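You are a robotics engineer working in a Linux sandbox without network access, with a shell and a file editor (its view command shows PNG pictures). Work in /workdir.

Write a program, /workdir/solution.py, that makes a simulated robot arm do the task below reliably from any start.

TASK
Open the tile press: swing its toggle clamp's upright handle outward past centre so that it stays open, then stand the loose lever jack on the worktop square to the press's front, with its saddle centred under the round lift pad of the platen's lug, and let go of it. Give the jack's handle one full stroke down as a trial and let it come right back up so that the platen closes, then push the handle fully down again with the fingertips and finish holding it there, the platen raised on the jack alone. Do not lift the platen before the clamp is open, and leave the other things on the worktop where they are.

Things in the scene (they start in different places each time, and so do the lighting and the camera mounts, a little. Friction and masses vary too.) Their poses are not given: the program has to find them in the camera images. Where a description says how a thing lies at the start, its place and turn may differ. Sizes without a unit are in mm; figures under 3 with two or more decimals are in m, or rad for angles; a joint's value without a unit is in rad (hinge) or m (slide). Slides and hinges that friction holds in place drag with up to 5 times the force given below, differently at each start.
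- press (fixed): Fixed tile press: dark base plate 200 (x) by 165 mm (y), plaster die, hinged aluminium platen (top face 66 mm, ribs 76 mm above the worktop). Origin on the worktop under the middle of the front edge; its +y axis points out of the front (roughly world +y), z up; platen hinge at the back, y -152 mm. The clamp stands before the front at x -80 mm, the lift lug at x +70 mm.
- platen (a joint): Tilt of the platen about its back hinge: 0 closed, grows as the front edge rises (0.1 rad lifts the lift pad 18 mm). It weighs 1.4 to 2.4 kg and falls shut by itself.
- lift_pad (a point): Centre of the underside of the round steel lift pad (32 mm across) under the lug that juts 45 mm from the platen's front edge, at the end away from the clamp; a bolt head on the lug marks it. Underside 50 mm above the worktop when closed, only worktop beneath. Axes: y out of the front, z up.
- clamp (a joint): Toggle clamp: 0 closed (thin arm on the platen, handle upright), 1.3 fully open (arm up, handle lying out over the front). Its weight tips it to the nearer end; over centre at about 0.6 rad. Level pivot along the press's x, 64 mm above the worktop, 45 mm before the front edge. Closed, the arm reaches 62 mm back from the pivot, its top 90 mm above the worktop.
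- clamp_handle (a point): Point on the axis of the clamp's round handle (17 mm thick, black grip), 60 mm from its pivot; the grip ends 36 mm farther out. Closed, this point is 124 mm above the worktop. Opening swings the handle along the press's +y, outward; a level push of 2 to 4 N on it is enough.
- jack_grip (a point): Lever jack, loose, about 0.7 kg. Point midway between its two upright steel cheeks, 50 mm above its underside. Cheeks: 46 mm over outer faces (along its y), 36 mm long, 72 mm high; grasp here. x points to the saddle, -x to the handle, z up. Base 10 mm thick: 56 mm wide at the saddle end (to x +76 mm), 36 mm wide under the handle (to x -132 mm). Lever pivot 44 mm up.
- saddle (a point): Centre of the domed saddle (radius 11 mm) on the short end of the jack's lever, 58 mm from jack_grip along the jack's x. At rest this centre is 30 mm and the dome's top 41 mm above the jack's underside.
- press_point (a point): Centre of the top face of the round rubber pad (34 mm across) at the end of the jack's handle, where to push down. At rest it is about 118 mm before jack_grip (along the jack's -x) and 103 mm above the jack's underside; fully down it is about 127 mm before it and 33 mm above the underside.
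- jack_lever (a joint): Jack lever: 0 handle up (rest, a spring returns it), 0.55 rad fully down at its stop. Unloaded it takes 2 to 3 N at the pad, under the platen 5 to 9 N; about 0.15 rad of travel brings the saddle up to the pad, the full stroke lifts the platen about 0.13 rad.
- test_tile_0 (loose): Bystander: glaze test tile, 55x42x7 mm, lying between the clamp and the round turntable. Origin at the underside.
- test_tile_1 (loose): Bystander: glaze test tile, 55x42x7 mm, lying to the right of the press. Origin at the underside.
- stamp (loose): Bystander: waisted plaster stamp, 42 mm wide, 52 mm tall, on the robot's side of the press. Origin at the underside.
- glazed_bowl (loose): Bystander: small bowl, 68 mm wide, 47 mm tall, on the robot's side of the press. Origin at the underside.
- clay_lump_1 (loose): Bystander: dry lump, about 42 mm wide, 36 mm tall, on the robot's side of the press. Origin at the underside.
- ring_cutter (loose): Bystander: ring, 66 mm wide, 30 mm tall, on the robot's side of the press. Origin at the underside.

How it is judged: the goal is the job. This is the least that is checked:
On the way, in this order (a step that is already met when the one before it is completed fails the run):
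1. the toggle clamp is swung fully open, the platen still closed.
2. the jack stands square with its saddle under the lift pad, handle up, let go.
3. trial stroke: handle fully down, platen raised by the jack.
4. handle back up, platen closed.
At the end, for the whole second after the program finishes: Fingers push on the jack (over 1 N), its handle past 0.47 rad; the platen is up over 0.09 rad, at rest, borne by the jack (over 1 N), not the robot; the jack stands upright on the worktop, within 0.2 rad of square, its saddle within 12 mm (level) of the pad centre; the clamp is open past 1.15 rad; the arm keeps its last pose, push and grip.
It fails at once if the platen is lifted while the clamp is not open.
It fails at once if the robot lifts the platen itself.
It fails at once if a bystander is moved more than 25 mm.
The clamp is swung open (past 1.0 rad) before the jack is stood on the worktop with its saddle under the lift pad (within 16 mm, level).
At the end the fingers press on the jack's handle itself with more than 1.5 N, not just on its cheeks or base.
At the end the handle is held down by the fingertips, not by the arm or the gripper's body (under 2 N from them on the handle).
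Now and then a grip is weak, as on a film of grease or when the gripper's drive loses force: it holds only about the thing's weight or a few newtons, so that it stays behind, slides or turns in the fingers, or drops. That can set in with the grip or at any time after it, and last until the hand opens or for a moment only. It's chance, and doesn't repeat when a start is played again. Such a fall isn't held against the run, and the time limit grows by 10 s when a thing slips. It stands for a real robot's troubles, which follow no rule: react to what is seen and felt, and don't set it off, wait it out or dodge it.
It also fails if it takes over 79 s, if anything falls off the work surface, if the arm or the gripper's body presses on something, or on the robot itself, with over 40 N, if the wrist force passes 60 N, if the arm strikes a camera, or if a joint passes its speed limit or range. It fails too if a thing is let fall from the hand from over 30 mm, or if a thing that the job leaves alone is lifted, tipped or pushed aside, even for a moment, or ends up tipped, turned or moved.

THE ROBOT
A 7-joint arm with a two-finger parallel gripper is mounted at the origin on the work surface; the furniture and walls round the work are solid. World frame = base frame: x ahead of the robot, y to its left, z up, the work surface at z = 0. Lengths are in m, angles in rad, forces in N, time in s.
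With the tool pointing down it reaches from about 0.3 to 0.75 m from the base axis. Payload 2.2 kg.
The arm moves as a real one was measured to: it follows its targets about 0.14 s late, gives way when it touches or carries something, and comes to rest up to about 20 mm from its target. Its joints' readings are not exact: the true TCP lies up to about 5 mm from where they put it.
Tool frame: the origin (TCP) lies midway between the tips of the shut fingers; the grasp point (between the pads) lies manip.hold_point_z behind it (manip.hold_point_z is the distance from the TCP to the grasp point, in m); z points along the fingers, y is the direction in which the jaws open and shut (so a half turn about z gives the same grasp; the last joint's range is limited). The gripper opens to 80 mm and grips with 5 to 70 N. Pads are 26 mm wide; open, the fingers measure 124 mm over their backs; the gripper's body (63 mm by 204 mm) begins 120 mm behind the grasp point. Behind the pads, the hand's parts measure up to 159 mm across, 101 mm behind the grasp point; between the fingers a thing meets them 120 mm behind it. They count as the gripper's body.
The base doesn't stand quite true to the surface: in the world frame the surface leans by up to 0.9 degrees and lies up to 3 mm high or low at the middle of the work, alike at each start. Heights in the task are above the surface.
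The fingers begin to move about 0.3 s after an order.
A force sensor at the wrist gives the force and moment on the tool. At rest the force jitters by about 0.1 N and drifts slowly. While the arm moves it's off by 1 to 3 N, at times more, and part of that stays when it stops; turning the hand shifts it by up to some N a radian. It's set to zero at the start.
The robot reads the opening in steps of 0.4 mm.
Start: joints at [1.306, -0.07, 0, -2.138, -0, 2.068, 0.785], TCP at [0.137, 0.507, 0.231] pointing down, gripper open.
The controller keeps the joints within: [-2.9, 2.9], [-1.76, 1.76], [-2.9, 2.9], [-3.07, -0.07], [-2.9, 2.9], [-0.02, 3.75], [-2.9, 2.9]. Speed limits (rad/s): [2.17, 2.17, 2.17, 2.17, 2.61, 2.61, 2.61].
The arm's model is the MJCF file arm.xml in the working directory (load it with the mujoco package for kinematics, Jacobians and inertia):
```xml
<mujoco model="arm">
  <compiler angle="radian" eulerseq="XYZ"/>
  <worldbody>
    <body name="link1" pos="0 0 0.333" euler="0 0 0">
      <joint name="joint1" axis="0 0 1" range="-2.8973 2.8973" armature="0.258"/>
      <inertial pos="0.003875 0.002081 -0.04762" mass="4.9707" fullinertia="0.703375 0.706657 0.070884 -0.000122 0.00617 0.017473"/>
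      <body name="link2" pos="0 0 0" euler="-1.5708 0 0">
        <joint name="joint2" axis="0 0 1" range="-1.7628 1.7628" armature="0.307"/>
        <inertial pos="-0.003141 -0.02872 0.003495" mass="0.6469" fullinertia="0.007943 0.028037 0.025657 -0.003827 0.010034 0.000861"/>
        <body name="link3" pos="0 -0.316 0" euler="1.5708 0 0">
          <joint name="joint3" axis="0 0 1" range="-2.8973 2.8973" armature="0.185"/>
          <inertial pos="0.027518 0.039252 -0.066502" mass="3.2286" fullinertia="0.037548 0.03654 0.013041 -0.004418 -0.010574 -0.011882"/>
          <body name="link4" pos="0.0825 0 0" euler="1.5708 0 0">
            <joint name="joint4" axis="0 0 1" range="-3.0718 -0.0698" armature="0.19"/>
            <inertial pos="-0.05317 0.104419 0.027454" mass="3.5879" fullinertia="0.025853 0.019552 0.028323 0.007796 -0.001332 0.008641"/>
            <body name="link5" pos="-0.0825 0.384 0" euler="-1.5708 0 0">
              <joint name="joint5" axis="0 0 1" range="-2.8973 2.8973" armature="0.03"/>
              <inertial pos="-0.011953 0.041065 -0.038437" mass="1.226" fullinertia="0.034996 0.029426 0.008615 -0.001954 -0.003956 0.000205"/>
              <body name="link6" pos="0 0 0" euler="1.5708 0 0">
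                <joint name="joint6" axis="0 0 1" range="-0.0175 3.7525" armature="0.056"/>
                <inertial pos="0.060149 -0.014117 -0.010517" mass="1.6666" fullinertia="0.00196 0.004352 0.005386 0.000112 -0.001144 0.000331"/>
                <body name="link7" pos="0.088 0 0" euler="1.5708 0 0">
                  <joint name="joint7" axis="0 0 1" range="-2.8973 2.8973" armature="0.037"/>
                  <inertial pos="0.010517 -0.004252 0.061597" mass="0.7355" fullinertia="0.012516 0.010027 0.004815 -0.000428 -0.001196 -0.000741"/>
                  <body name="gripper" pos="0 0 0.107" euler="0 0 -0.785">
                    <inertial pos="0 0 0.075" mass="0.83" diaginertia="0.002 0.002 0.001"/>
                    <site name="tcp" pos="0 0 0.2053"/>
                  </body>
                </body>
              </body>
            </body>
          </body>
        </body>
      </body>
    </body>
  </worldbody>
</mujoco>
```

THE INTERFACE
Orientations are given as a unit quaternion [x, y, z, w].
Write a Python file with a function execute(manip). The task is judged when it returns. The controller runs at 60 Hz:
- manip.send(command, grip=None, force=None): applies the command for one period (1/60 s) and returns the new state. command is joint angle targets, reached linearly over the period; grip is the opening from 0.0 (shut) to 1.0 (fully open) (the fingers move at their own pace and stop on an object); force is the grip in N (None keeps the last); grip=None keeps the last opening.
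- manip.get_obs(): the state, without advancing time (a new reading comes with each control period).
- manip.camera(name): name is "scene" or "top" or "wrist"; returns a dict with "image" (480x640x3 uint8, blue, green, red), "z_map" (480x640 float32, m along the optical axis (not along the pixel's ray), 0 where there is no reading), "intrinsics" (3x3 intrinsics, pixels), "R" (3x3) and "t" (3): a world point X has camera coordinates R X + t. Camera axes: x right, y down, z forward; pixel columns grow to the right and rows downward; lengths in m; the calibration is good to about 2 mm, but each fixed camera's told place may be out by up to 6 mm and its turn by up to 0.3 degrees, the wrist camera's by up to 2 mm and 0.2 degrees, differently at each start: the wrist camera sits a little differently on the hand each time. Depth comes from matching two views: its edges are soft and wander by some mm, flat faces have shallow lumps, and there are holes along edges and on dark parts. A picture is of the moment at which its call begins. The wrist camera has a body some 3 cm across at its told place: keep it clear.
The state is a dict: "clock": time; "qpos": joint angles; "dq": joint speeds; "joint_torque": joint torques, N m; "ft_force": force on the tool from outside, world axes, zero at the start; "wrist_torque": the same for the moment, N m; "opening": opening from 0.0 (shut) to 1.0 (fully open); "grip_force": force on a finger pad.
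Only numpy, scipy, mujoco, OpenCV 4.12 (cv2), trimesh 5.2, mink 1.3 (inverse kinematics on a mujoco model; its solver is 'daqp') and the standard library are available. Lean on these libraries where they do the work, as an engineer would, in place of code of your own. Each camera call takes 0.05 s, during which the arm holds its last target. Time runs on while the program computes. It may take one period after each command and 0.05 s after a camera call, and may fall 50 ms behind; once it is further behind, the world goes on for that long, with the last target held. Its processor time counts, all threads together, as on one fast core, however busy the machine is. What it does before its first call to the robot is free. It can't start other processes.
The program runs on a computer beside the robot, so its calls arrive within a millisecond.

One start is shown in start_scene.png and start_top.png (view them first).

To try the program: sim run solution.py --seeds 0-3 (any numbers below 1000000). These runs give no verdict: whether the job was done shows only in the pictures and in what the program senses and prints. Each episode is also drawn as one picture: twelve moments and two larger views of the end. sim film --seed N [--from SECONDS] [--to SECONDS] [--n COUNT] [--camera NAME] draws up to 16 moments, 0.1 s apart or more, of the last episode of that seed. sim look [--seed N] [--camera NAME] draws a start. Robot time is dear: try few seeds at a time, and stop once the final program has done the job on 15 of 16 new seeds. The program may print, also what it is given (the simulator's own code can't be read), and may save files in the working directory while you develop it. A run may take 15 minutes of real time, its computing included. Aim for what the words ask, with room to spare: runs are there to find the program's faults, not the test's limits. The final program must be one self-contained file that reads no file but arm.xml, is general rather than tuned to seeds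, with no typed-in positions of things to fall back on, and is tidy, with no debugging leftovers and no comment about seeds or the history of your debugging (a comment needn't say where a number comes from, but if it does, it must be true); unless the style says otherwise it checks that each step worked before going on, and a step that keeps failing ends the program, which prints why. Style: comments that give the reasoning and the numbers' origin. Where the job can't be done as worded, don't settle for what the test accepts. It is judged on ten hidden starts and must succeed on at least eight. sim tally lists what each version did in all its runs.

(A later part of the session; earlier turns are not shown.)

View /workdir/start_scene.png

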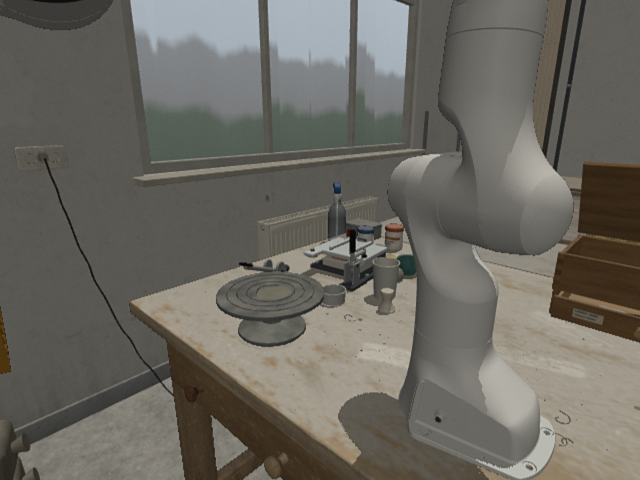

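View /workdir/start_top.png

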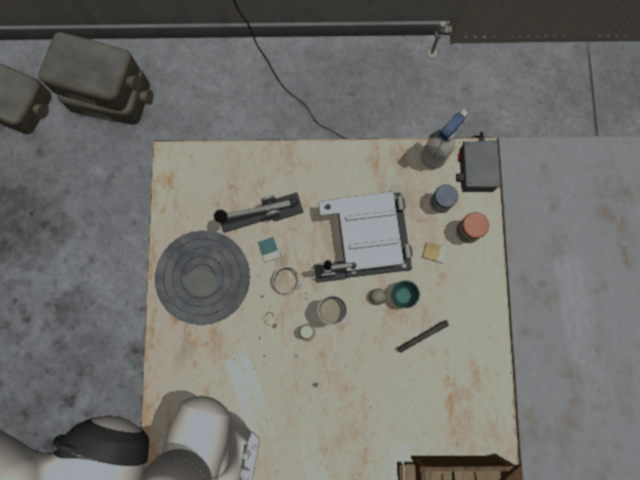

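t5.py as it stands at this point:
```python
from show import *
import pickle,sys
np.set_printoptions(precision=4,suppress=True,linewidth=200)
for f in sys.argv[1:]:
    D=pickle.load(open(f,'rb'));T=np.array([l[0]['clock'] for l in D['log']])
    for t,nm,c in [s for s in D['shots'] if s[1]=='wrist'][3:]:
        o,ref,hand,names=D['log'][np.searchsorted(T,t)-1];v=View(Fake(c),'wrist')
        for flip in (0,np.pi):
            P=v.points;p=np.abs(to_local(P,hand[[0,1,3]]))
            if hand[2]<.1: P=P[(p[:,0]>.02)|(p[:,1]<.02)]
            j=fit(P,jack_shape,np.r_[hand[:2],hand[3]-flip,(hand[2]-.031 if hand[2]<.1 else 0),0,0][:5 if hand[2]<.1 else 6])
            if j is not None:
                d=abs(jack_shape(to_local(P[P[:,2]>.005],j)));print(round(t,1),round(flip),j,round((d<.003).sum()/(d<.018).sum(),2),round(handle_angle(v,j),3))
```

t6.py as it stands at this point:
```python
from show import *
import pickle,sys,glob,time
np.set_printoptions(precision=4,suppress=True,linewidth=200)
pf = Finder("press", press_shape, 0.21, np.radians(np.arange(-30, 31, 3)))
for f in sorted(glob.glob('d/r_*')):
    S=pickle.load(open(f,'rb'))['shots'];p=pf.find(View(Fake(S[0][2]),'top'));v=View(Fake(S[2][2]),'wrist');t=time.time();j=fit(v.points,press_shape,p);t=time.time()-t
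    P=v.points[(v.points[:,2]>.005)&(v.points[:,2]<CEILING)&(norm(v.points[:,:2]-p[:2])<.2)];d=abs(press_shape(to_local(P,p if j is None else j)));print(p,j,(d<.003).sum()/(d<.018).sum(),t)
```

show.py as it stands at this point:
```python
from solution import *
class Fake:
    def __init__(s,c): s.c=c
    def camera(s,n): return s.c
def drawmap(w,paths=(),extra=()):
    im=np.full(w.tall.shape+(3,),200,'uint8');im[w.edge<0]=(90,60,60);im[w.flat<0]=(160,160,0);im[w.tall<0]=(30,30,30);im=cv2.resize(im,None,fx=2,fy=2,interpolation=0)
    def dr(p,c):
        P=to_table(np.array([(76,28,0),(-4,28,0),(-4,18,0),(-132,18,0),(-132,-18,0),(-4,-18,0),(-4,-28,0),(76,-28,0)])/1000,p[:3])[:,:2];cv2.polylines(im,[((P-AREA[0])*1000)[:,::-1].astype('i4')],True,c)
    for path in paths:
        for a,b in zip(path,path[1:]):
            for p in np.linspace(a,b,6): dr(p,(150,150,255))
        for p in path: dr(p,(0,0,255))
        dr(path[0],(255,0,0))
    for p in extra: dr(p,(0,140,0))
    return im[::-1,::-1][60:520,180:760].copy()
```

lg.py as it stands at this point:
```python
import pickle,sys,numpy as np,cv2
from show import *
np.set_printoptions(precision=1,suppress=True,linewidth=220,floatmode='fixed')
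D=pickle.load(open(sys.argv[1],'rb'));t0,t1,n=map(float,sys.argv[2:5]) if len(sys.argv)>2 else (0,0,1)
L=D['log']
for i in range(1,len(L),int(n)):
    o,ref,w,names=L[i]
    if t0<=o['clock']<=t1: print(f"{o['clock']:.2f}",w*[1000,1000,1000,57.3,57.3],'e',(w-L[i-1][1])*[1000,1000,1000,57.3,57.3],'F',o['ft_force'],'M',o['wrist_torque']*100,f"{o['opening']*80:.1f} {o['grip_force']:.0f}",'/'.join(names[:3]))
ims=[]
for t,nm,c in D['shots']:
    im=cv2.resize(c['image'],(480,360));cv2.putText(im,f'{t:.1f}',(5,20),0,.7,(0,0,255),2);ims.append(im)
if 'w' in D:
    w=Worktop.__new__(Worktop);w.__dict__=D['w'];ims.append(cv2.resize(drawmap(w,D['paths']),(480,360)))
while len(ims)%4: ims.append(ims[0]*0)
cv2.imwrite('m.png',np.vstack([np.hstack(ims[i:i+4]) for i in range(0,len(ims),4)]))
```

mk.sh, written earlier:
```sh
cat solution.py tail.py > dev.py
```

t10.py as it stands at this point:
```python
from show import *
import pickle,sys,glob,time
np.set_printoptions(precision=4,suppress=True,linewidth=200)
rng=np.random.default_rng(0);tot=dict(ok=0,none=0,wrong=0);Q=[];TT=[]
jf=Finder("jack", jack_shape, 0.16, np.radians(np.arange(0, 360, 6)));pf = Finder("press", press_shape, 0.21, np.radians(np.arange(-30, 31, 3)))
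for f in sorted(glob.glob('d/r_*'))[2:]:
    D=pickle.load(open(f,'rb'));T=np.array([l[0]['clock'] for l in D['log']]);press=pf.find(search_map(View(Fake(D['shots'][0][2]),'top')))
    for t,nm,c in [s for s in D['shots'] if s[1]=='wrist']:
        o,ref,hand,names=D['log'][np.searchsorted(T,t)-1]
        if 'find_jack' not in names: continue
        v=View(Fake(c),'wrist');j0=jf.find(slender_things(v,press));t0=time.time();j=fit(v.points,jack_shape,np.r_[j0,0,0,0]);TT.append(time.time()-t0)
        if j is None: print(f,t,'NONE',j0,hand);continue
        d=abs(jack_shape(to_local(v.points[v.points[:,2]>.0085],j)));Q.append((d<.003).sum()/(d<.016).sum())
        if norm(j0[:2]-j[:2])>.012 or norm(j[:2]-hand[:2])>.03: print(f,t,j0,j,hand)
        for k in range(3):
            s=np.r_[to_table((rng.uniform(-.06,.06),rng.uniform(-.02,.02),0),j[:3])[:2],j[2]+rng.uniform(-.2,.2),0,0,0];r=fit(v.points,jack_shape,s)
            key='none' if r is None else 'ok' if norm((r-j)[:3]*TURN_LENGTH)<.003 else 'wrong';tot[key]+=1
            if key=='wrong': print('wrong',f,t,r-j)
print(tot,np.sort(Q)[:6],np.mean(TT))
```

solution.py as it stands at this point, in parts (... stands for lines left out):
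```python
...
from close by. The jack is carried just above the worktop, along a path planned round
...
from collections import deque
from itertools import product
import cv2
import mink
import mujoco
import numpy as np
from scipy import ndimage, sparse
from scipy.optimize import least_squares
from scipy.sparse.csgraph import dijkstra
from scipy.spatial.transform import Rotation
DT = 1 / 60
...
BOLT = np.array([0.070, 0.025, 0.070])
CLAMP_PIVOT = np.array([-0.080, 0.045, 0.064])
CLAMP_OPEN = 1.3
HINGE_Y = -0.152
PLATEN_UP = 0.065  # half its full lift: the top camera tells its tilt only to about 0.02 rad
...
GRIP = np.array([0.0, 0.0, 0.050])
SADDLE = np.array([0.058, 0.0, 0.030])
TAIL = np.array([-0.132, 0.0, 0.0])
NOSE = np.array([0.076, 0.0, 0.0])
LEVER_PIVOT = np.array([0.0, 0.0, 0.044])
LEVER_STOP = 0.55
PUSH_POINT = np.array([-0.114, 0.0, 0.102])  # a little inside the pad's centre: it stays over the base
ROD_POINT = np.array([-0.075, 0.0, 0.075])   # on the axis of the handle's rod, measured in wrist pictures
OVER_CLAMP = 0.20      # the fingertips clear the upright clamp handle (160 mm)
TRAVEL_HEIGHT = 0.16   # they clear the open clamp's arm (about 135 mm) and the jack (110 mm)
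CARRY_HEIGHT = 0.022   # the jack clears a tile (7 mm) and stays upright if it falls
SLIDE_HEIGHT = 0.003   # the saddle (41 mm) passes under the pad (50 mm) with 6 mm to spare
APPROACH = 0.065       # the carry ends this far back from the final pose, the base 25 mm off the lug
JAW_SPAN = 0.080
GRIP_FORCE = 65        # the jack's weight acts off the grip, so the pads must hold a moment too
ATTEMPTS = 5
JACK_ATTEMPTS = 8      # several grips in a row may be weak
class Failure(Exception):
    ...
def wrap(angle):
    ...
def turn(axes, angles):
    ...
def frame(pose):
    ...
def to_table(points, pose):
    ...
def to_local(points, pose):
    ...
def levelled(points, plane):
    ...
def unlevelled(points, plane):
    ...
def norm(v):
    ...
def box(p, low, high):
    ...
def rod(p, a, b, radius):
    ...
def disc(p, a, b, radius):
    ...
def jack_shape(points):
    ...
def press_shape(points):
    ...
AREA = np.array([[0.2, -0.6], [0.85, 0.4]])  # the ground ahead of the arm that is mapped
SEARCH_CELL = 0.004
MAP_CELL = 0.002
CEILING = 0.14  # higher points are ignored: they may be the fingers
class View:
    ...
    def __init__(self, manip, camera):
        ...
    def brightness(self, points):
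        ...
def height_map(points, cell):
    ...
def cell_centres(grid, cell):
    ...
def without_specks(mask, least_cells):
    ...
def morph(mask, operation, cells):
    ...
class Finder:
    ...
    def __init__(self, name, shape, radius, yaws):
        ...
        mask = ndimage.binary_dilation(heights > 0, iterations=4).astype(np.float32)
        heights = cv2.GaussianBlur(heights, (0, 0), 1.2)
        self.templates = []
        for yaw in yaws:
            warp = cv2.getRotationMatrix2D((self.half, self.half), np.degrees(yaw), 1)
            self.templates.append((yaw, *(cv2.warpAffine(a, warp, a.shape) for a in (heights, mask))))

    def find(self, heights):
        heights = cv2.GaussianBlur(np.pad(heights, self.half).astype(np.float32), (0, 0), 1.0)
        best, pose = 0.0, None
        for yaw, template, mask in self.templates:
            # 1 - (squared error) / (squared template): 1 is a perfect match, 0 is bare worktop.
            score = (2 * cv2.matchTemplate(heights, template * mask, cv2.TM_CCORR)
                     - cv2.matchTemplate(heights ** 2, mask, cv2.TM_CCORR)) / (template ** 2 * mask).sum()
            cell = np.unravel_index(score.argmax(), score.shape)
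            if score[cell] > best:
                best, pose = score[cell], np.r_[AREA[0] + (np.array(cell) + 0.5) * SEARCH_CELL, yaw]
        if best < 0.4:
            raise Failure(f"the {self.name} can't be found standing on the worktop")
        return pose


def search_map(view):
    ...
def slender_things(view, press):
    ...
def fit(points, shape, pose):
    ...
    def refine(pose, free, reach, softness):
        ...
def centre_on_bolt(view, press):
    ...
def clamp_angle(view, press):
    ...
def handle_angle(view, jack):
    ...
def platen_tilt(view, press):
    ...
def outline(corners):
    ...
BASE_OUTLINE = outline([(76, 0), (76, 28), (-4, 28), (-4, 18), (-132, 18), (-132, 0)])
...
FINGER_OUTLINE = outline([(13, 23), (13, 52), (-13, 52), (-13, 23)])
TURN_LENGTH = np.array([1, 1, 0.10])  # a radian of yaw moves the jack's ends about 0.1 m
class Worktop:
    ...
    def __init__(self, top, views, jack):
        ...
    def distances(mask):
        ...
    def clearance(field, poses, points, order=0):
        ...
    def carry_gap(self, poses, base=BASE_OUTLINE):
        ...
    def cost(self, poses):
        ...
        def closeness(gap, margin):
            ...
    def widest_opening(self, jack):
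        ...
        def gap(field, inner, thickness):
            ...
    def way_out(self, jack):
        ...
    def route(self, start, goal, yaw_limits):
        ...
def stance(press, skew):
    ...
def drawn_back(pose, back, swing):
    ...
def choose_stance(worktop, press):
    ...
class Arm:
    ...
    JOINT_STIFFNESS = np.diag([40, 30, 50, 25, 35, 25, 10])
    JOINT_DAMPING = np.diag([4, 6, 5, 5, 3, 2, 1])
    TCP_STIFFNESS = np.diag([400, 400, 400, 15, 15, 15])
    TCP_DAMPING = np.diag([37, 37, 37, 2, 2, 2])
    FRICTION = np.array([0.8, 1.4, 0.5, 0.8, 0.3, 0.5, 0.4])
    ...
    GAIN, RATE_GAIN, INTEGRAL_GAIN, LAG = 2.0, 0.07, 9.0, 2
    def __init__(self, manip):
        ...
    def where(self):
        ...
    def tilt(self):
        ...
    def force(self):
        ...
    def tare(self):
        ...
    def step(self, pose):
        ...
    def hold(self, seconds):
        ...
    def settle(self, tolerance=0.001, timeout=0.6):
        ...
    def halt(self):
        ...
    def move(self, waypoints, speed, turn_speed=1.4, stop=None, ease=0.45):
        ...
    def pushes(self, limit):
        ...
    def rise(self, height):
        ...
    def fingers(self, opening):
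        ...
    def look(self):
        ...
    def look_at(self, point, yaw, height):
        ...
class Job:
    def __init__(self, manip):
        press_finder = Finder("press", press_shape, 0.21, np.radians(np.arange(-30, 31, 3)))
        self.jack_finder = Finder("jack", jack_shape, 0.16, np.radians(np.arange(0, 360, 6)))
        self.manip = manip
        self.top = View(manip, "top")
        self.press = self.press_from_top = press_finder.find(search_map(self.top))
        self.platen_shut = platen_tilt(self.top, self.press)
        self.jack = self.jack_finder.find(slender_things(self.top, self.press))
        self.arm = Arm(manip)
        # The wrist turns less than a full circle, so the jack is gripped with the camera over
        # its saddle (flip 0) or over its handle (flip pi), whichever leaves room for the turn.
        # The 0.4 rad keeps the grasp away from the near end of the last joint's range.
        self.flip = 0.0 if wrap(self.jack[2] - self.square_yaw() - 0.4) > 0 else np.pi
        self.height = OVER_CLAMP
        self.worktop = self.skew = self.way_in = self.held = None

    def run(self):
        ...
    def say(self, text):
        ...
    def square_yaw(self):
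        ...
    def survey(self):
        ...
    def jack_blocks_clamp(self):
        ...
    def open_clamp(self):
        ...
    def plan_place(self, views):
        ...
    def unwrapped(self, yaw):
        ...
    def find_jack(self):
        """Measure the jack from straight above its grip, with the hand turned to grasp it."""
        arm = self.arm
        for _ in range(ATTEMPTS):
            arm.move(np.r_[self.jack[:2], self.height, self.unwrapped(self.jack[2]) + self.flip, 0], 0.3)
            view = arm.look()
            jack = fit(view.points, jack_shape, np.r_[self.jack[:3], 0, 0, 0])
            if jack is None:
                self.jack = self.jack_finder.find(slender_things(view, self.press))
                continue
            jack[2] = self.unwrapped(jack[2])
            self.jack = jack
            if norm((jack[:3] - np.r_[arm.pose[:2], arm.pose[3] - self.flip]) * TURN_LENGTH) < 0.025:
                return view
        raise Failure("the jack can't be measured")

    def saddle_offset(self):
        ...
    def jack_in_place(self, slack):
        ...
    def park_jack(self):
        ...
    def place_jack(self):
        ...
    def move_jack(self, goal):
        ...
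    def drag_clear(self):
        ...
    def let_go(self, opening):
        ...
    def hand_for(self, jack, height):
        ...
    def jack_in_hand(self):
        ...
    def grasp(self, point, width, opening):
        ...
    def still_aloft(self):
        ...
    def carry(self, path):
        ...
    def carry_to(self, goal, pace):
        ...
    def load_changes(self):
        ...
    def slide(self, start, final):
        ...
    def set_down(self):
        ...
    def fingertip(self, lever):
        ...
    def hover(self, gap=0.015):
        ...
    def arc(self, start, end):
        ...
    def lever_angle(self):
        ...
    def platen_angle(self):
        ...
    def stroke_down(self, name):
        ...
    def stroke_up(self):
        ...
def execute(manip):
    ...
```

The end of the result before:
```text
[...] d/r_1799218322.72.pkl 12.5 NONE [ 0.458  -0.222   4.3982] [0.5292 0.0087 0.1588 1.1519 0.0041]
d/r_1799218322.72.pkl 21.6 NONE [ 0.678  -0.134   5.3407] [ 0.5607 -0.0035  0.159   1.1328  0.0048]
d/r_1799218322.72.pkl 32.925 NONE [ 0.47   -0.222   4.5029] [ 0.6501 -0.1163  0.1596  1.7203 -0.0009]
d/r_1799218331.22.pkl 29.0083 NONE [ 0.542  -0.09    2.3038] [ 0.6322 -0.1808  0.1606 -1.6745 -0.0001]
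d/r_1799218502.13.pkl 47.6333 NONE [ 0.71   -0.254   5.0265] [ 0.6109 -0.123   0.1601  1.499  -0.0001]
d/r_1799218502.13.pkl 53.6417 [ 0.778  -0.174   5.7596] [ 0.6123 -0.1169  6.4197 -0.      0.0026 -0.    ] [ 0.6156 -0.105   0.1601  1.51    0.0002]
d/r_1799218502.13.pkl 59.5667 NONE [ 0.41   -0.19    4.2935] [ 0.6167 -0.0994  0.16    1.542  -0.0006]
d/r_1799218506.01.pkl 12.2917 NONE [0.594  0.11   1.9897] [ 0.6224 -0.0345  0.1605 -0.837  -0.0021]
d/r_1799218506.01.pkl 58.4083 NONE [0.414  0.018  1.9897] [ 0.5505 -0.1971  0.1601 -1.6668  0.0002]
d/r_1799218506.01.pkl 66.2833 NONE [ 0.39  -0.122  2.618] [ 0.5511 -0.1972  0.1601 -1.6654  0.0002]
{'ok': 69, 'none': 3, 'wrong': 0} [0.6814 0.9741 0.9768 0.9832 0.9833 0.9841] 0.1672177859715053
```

```bash
cd /workdir; python - <<'E'
exec(open('ed.py').read())
rep('''    def find(self, heights):
''','''    def find(self, heights, near=None):
        """The best matching pose in a search map; within 70 mm of near, if that is given."""
        allowed = True if near is None else norm(cell_centres(heights, SEARCH_CELL)[..., :2] - near[:2]) < 0.07
''')
rep('''            cell = np.unravel_index(score.argmax(), score.shape)
            if score[cell]''','''            score *= allowed
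            cell = np.unravel_index(score.argmax(), score.shape)
            if score[cell]''')
rep("find(slender_things(view, self.press))","find(slender_things(view, self.press), near=self.jack)")
save()
E
sed -i 's/jf.find(slender_things(v,press))/jf.find(slender_things(v,press),hand)/' t10.py; python t10.py; python t5.py d/r_1799217469.07.pkl d/r_1799217424.05.pkl 2>&1 | head -30; python t6.py 2>&1 | tail -3
```

```text
d/r_1799218322.72.pkl 12.5 NONE [ 0.574  -0.026   0.8378] [0.5292 0.0087 0.1588 1.1519 0.0041]
11.5 3 [ 0.6257 -0.0777 -2.1058 -0.      0.0024  0.0027] 1.0 -0.006
12.6 3 [ 0.626  -0.0771 -2.1067  0.0001  0.0015  0.0085] 0.99 -0.004
19.2 3 [ 0.6234 -0.0756 -2.1095  0.      0.0022  0.0041] 0.99 -0.003
25.4 3 [ 0.6219 -0.0742 -2.1087  0.0001  0.0019  0.003 ] 0.99 -0.003
28.8 3 [ 0.6188 -0.0747 -2.1216  0.0219 -0.0016] 1.0 -0.004
29.5 3 [ 0.6194 -0.0595 -2.0965  0.0211 -0.0027] 1.0 -0.006
30.7 3 [ 0.6038 -0.0655 -1.4813  0.0221 -0.0002] 1.0 -0.006
36.6 3 [ 0.6111 -0.1291 -1.4762  0.      0.0019 -0.0009] 0.96 -0.003
45.4 3 [ 0.6112 -0.1302 -1.4758 -0.      0.0022  0.0014] 0.99 -0.005
14.1 0 [ 0.5553  0.0309  1.001   0.0001  0.0009 -0.0024] 0.95 -0.006
17.8 0 [0.5522 0.0308 1.0041 0.022  0.0011] 1.0 -0.01
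18.7 0 [0.5554 0.0525 1.0376 0.0213 0.0013] 1.0 -0.009
19.7 0 [0.5855 0.082  1.0432 0.0223 0.0005] 1.0 -0.01
20.8 0 [ 0.6455  0.0522  0.6125  0.0219 -0.0031] 1.0 -0.01
22.9 0 [ 0.7054  0.0077 -1.057   0.0217 -0.0062] 1.0 -0.012
24.1 0 [ 0.705  -0.0675 -1.623   0.021   0.0024] 1.0 -0.011
25.0 0 [ 0.6919 -0.0666 -1.8164  0.0219  0.0017] 1.0 -0.01
30.9 0 [ 0.6776 -0.1285 -1.7956  0.0001  0.0033  0.0039] 0.95 -0.006
39.3 0 [ 0.6764 -0.1279 -1.8064  0.0002  0.0008 -0.0055] 0.96 -0.009
    heights = cv2.GaussianBlur(np.pad(heights, self.half).astype(np.float32), (0, 0), 1.0)
                               ~~~~~~~~~~~~~~~~~~~~~~~~~~~~~~~~~^^^^^^^^^^^^
TypeError: float() argument must be a string or a real number, not 'View'
Traceback (most recent call last):
  File "/workdir/t10.py", line 11, in <module>
    v=View(Fake(c),'wrist');j0=jf.find(slender_things(v,press),hand);t0=time.time();j=fit(v.points,jack_shape,np.r_[j0,0,0,0]);TT.append(time.time()-t0)
                               ~~~~~~~^^^^^^^^^^^^^^^^^^^^^^^^^^^^^^
  File "/workdir/solution.py", line 243, in find
    raise Failure(f"the {self.name} can't be found standing on the worktop")
solution.Failure: the jack can't be found standing on the worktop
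```

```bash
cd /workdir; python - <<'E'
exec(open('ed.py').read())
between('    def find(self, heights, near=None):',"        heights = cv2.Gaussian","    def find(self, heights):\n")
rep("            score *= allowed\n","")
rep('''            jack = fit(view.points, jack_shape, np.r_[self.jack[:3], 0, 0, 0])
            if jack is None:
                self.jack = self.jack_finder.find(slender_things(view, self.press), near=self.jack)
                continue
''','''            # After a slip it may have turned or bounced aside, so other starts are tried too.
            starts = (np.r_[to_table((0, aside, 0), self.jack[:3])[:2], self.jack[2] + turned, 0, 0, 0]
                      for turned, aside in product((0, 0.4, -0.4), (0, 0.03, -0.03)))
            fits = (fit(view.points, jack_shape, start) for start in starts)
            jack = next((pose for pose in fits if pose is not None), None)
            if jack is None:
                continue
''')
rep('raise Failure("the jack can\'t be measured")','raise Failure("the wrist camera doesn\'t find the jack standing where it should be")')
s=s.replace("self.jack_finder","jack_finder")
save()
t=open('t10.py').read().replace("j0=jf.find(slender_things(v,press),hand);t0=time.time();j=fit(v.points,jack_shape,np.r_[j0,0,0,0]);","t0=time.time();j=fit(v.points,jack_shape,np.r_[hand[[0,1,3]],0,0,0]);j=j if j is not None else fit(v.points,jack_shape,np.r_[hand[:2],hand[3]-np.pi,0,0,0]);j0=hand;");open('t10.py','w').write(t)
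E
python t10.py; sed -i 's/pf.find(View(Fake(S\[0\]\[2\]),.top.))/pf.find(search_map(View(Fake(S[0][2]),"top")))/' t6.py; python t6.py
```

```text
d/r_1799218280.99.pkl 12.8417 [ 0.6224 -0.0345  0.1605 -0.837  -0.0021] [ 0.6251 -0.0214 -0.7716  0.0002  0.0023 -0.0005] [ 0.6224 -0.0345  0.1605 -0.837  -0.0021]
d/r_1799218502.13.pkl 47.6333 [ 0.6109 -0.123   0.1601  1.499  -0.0001] [ 0.6187 -0.076  -1.6382  0.0002  0.0004 -0.0016] [ 0.6109 -0.123   0.1601  1.499  -0.0001]
d/r_1799218502.13.pkl 53.6417 [ 0.6156 -0.105   0.1601  1.51    0.0002] [ 0.6182 -0.0699 -1.6037  0.0002  0.0022 -0.0007] [ 0.6156 -0.105   0.1601  1.51    0.0002]
d/r_1799218502.13.pkl 59.5667 [ 0.6167 -0.0994  0.16    1.542  -0.0006] [ 0.6185 -0.0659 -1.5767  0.0001  0.0002 -0.0002] [ 0.6167 -0.0994  0.16    1.542  -0.0006]
d/r_1799218506.01.pkl 12.2917 [ 0.6224 -0.0345  0.1605 -0.837  -0.0021] [ 0.6251 -0.022  -0.777   0.0002  0.0028 -0.0019] [ 0.6224 -0.0345  0.1605 -0.837  -0.0021]
d/r_1799218506.01.pkl 58.4083 [ 0.5505 -0.1971  0.1601 -1.6668  0.0002] [ 0.5555 -0.1594 -1.6544  0.0001  0.0026 -0.0045] [ 0.5505 -0.1971  0.1601 -1.6668  0.0002]
d/r_1799218506.01.pkl 66.2833 [ 0.5511 -0.1972  0.1601 -1.6654  0.0002] [ 0.5543 -0.1701 -1.6497  0.0001  0.0014  0.0001] [ 0.5511 -0.1972  0.1601 -1.6654  0.0002]
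{'ok': 105, 'none': 0, 'wrong': 0} [0.953  0.9731 0.9768 0.977  0.9829 0.9832] 0.23092686108180455
[ 0.582  -0.29   -0.1047] [ 0.5724 -0.2844 -0.1182] 0.987251303843925 0.17148637771606445
[ 0.558  -0.262  -0.1571] [ 0.5608 -0.2553 -0.1181] 0.98562384874341 0.15986180305480957
[ 0.546  -0.274  -0.1047] [ 0.5425 -0.2653 -0.1048] 0.9841987427882546 0.15843653678894043
[ 0.474 -0.274  0.   ] [ 0.4832 -0.2765  0.0056] 0.9828289697381843 0.18321919441223145
[ 0.594  -0.214  -0.1047] [ 0.5869 -0.2088 -0.0684] 0.985008495902609 0.1483900547027588
[ 0.554  -0.23    0.1047] [ 0.5505 -0.222   0.0911] 0.9832924783898852 0.19818639755249023
[ 0.47   -0.298   0.0524] [ 0.4751 -0.2873  0.0545] 0.9838801561346133 0.15442538261413574
[ 0.606  -0.218   0.1047] [ 0.5963 -0.2101  0.1435] 0.9827497974327264 0.16543960571289062
[ 0.494  -0.322   0.0524] [ 0.4988 -0.3213  0.0628] 0.9838908226504797 0.14381623268127441
[ 0.542  -0.306  -0.1047] [ 0.5493 -0.3005 -0.1173] 0.9780131530397412 0.17818641662597656
[ 0.546  -0.206  -0.1047] [ 0.5368 -0.2045 -0.0712] 0.9845688222004348 0.14187908172607422
[ 0.47   -0.298   0.0524] [ 0.4749 -0.2883  0.0527] 0.9807749249185737 0.1394023895263672
```

```bash
cd /workdir; sh mk.sh; cat dev.py inj.py > devinj.py; sim run devinj.py --seeds 20,160
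```

```text
seed 20: ran (69.44 s, 3.51 s of it while the program computed)
  peaks (forces smoothed over 0.04 s; joint_speed as a share of its limit): {'wrist_N': 13.69, 'joint_speed': 0.57}
  printed:
      9.4 s  clamp at 1.30 rad
     13.9 s  something lies at the jack's place: it will stand +0.07 rad from square
       inject 0 18.825
     19.8 s  the jack has slipped
       inject 1 34.325
       inject 2 40.6333
     54.5 s  jack let go: saddle 1.8 mm from the pad's centre, +0.074 rad from square
     54.5 s     miss [ 1.3  0.7 -0.1] 0.004 flip 0 way (0.042, 0) tilt [ 0.003 -0.001]
     59.9 s  trial stroke: handle at 0.59 rad under 11.9 N, platen at 0.12 rad
     62.9 s  let up: handle at -0.01 rad, platen at -0.02 rad
     62.9 s     miss [ 1.4  1.  -0. ] 0.010 flip 0 way (0.042, 0) tilt [0.    0.001]
     67.9 s  final stroke: handle at 0.59 rad under 13.3 N, platen at 0.12 rad
    d/r_1799218811.49.pkl
seed 160: ran (64.68 s, 2.54 s of it while the program computed)
  peaks (forces smoothed over 0.04 s; joint_speed as a share of its limit): {'wrist_N': 13.0, 'joint_speed': 0.59}
  printed:
      9.5 s  clamp at 1.30 rad
     12.4 s  something lies at the jack's place: it will stand -0.16 rad from square
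       inject 0 17.0
     17.7 s  the jack has slipped
       inject 1 26.825
       inject 2 36.8167
     50.2 s  jack let go: saddle 4.9 mm from the pad's centre, -0.160 rad from square
     50.2 s     miss [ 0.4 -0.1 -0.2] 0.000 flip 0 way (0.042, 0) tilt [0.003 0.002]
     55.4 s  trial stroke: handle at 0.57 rad under 12.4 N, platen at 0.13 rad
     58.4 s  let up: handle at -0.01 rad, platen at -0.00 rad
     58.4 s     miss [0.5 0.  0.1] 0.010 flip 0 way (0.042, 0) tilt [ 0.001 -0.006]
     63.2 s  final stroke: handle at 0.56 rad under 12.3 N, platen at 0.12 rad
    d/r_1799218806.47.pkl
seed 20 drawn, picture: /workdir/pics/film_54_20.png
seed 160 drawn, picture: /workdir/pics/film_54_160.png
2 run
```

```bash
cd /workdir; cat > byst.py <<'E'
"""Before/after ortho pictures of the ground in front of the press, from the wrist camera."""
from show import *
import pickle,sys
rows=[]
for f in sys.argv[1:]:
    S=[s for s in pickle.load(open(f,'rb'))['shots'] if s[1]=='wrist'];ims=[]
    X,Y=np.meshgrid(np.arange(.75,.38,-.0008),np.arange(.17,-.33,-.0008),indexing='ij');G=np.stack([X,Y,X*0+.007],-1)
    for s in (S[0],S[3],S[-2],S[-1]): ims.append(View(Fake(s[2]),'wrist').brightness(G).astype('u1'))
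    rows.append(np.hstack([np.dstack([ims[0],ims[0],ims[2]]),np.dstack([ims[1],ims[1],ims[2]]),np.dstack([ims[3]]*3)]))
cv2.imwrite('m.png',np.vstack(rows))
E
python byst.py d/r_1799218811.49.pkl d/r_1799218806.47.pkl d/r_1799217424.05.pkl; cp m.png m0.png; python lg.py d/r_1799218811.49.pkl
```

View /workdir/m0.png

View /workdir/m.png

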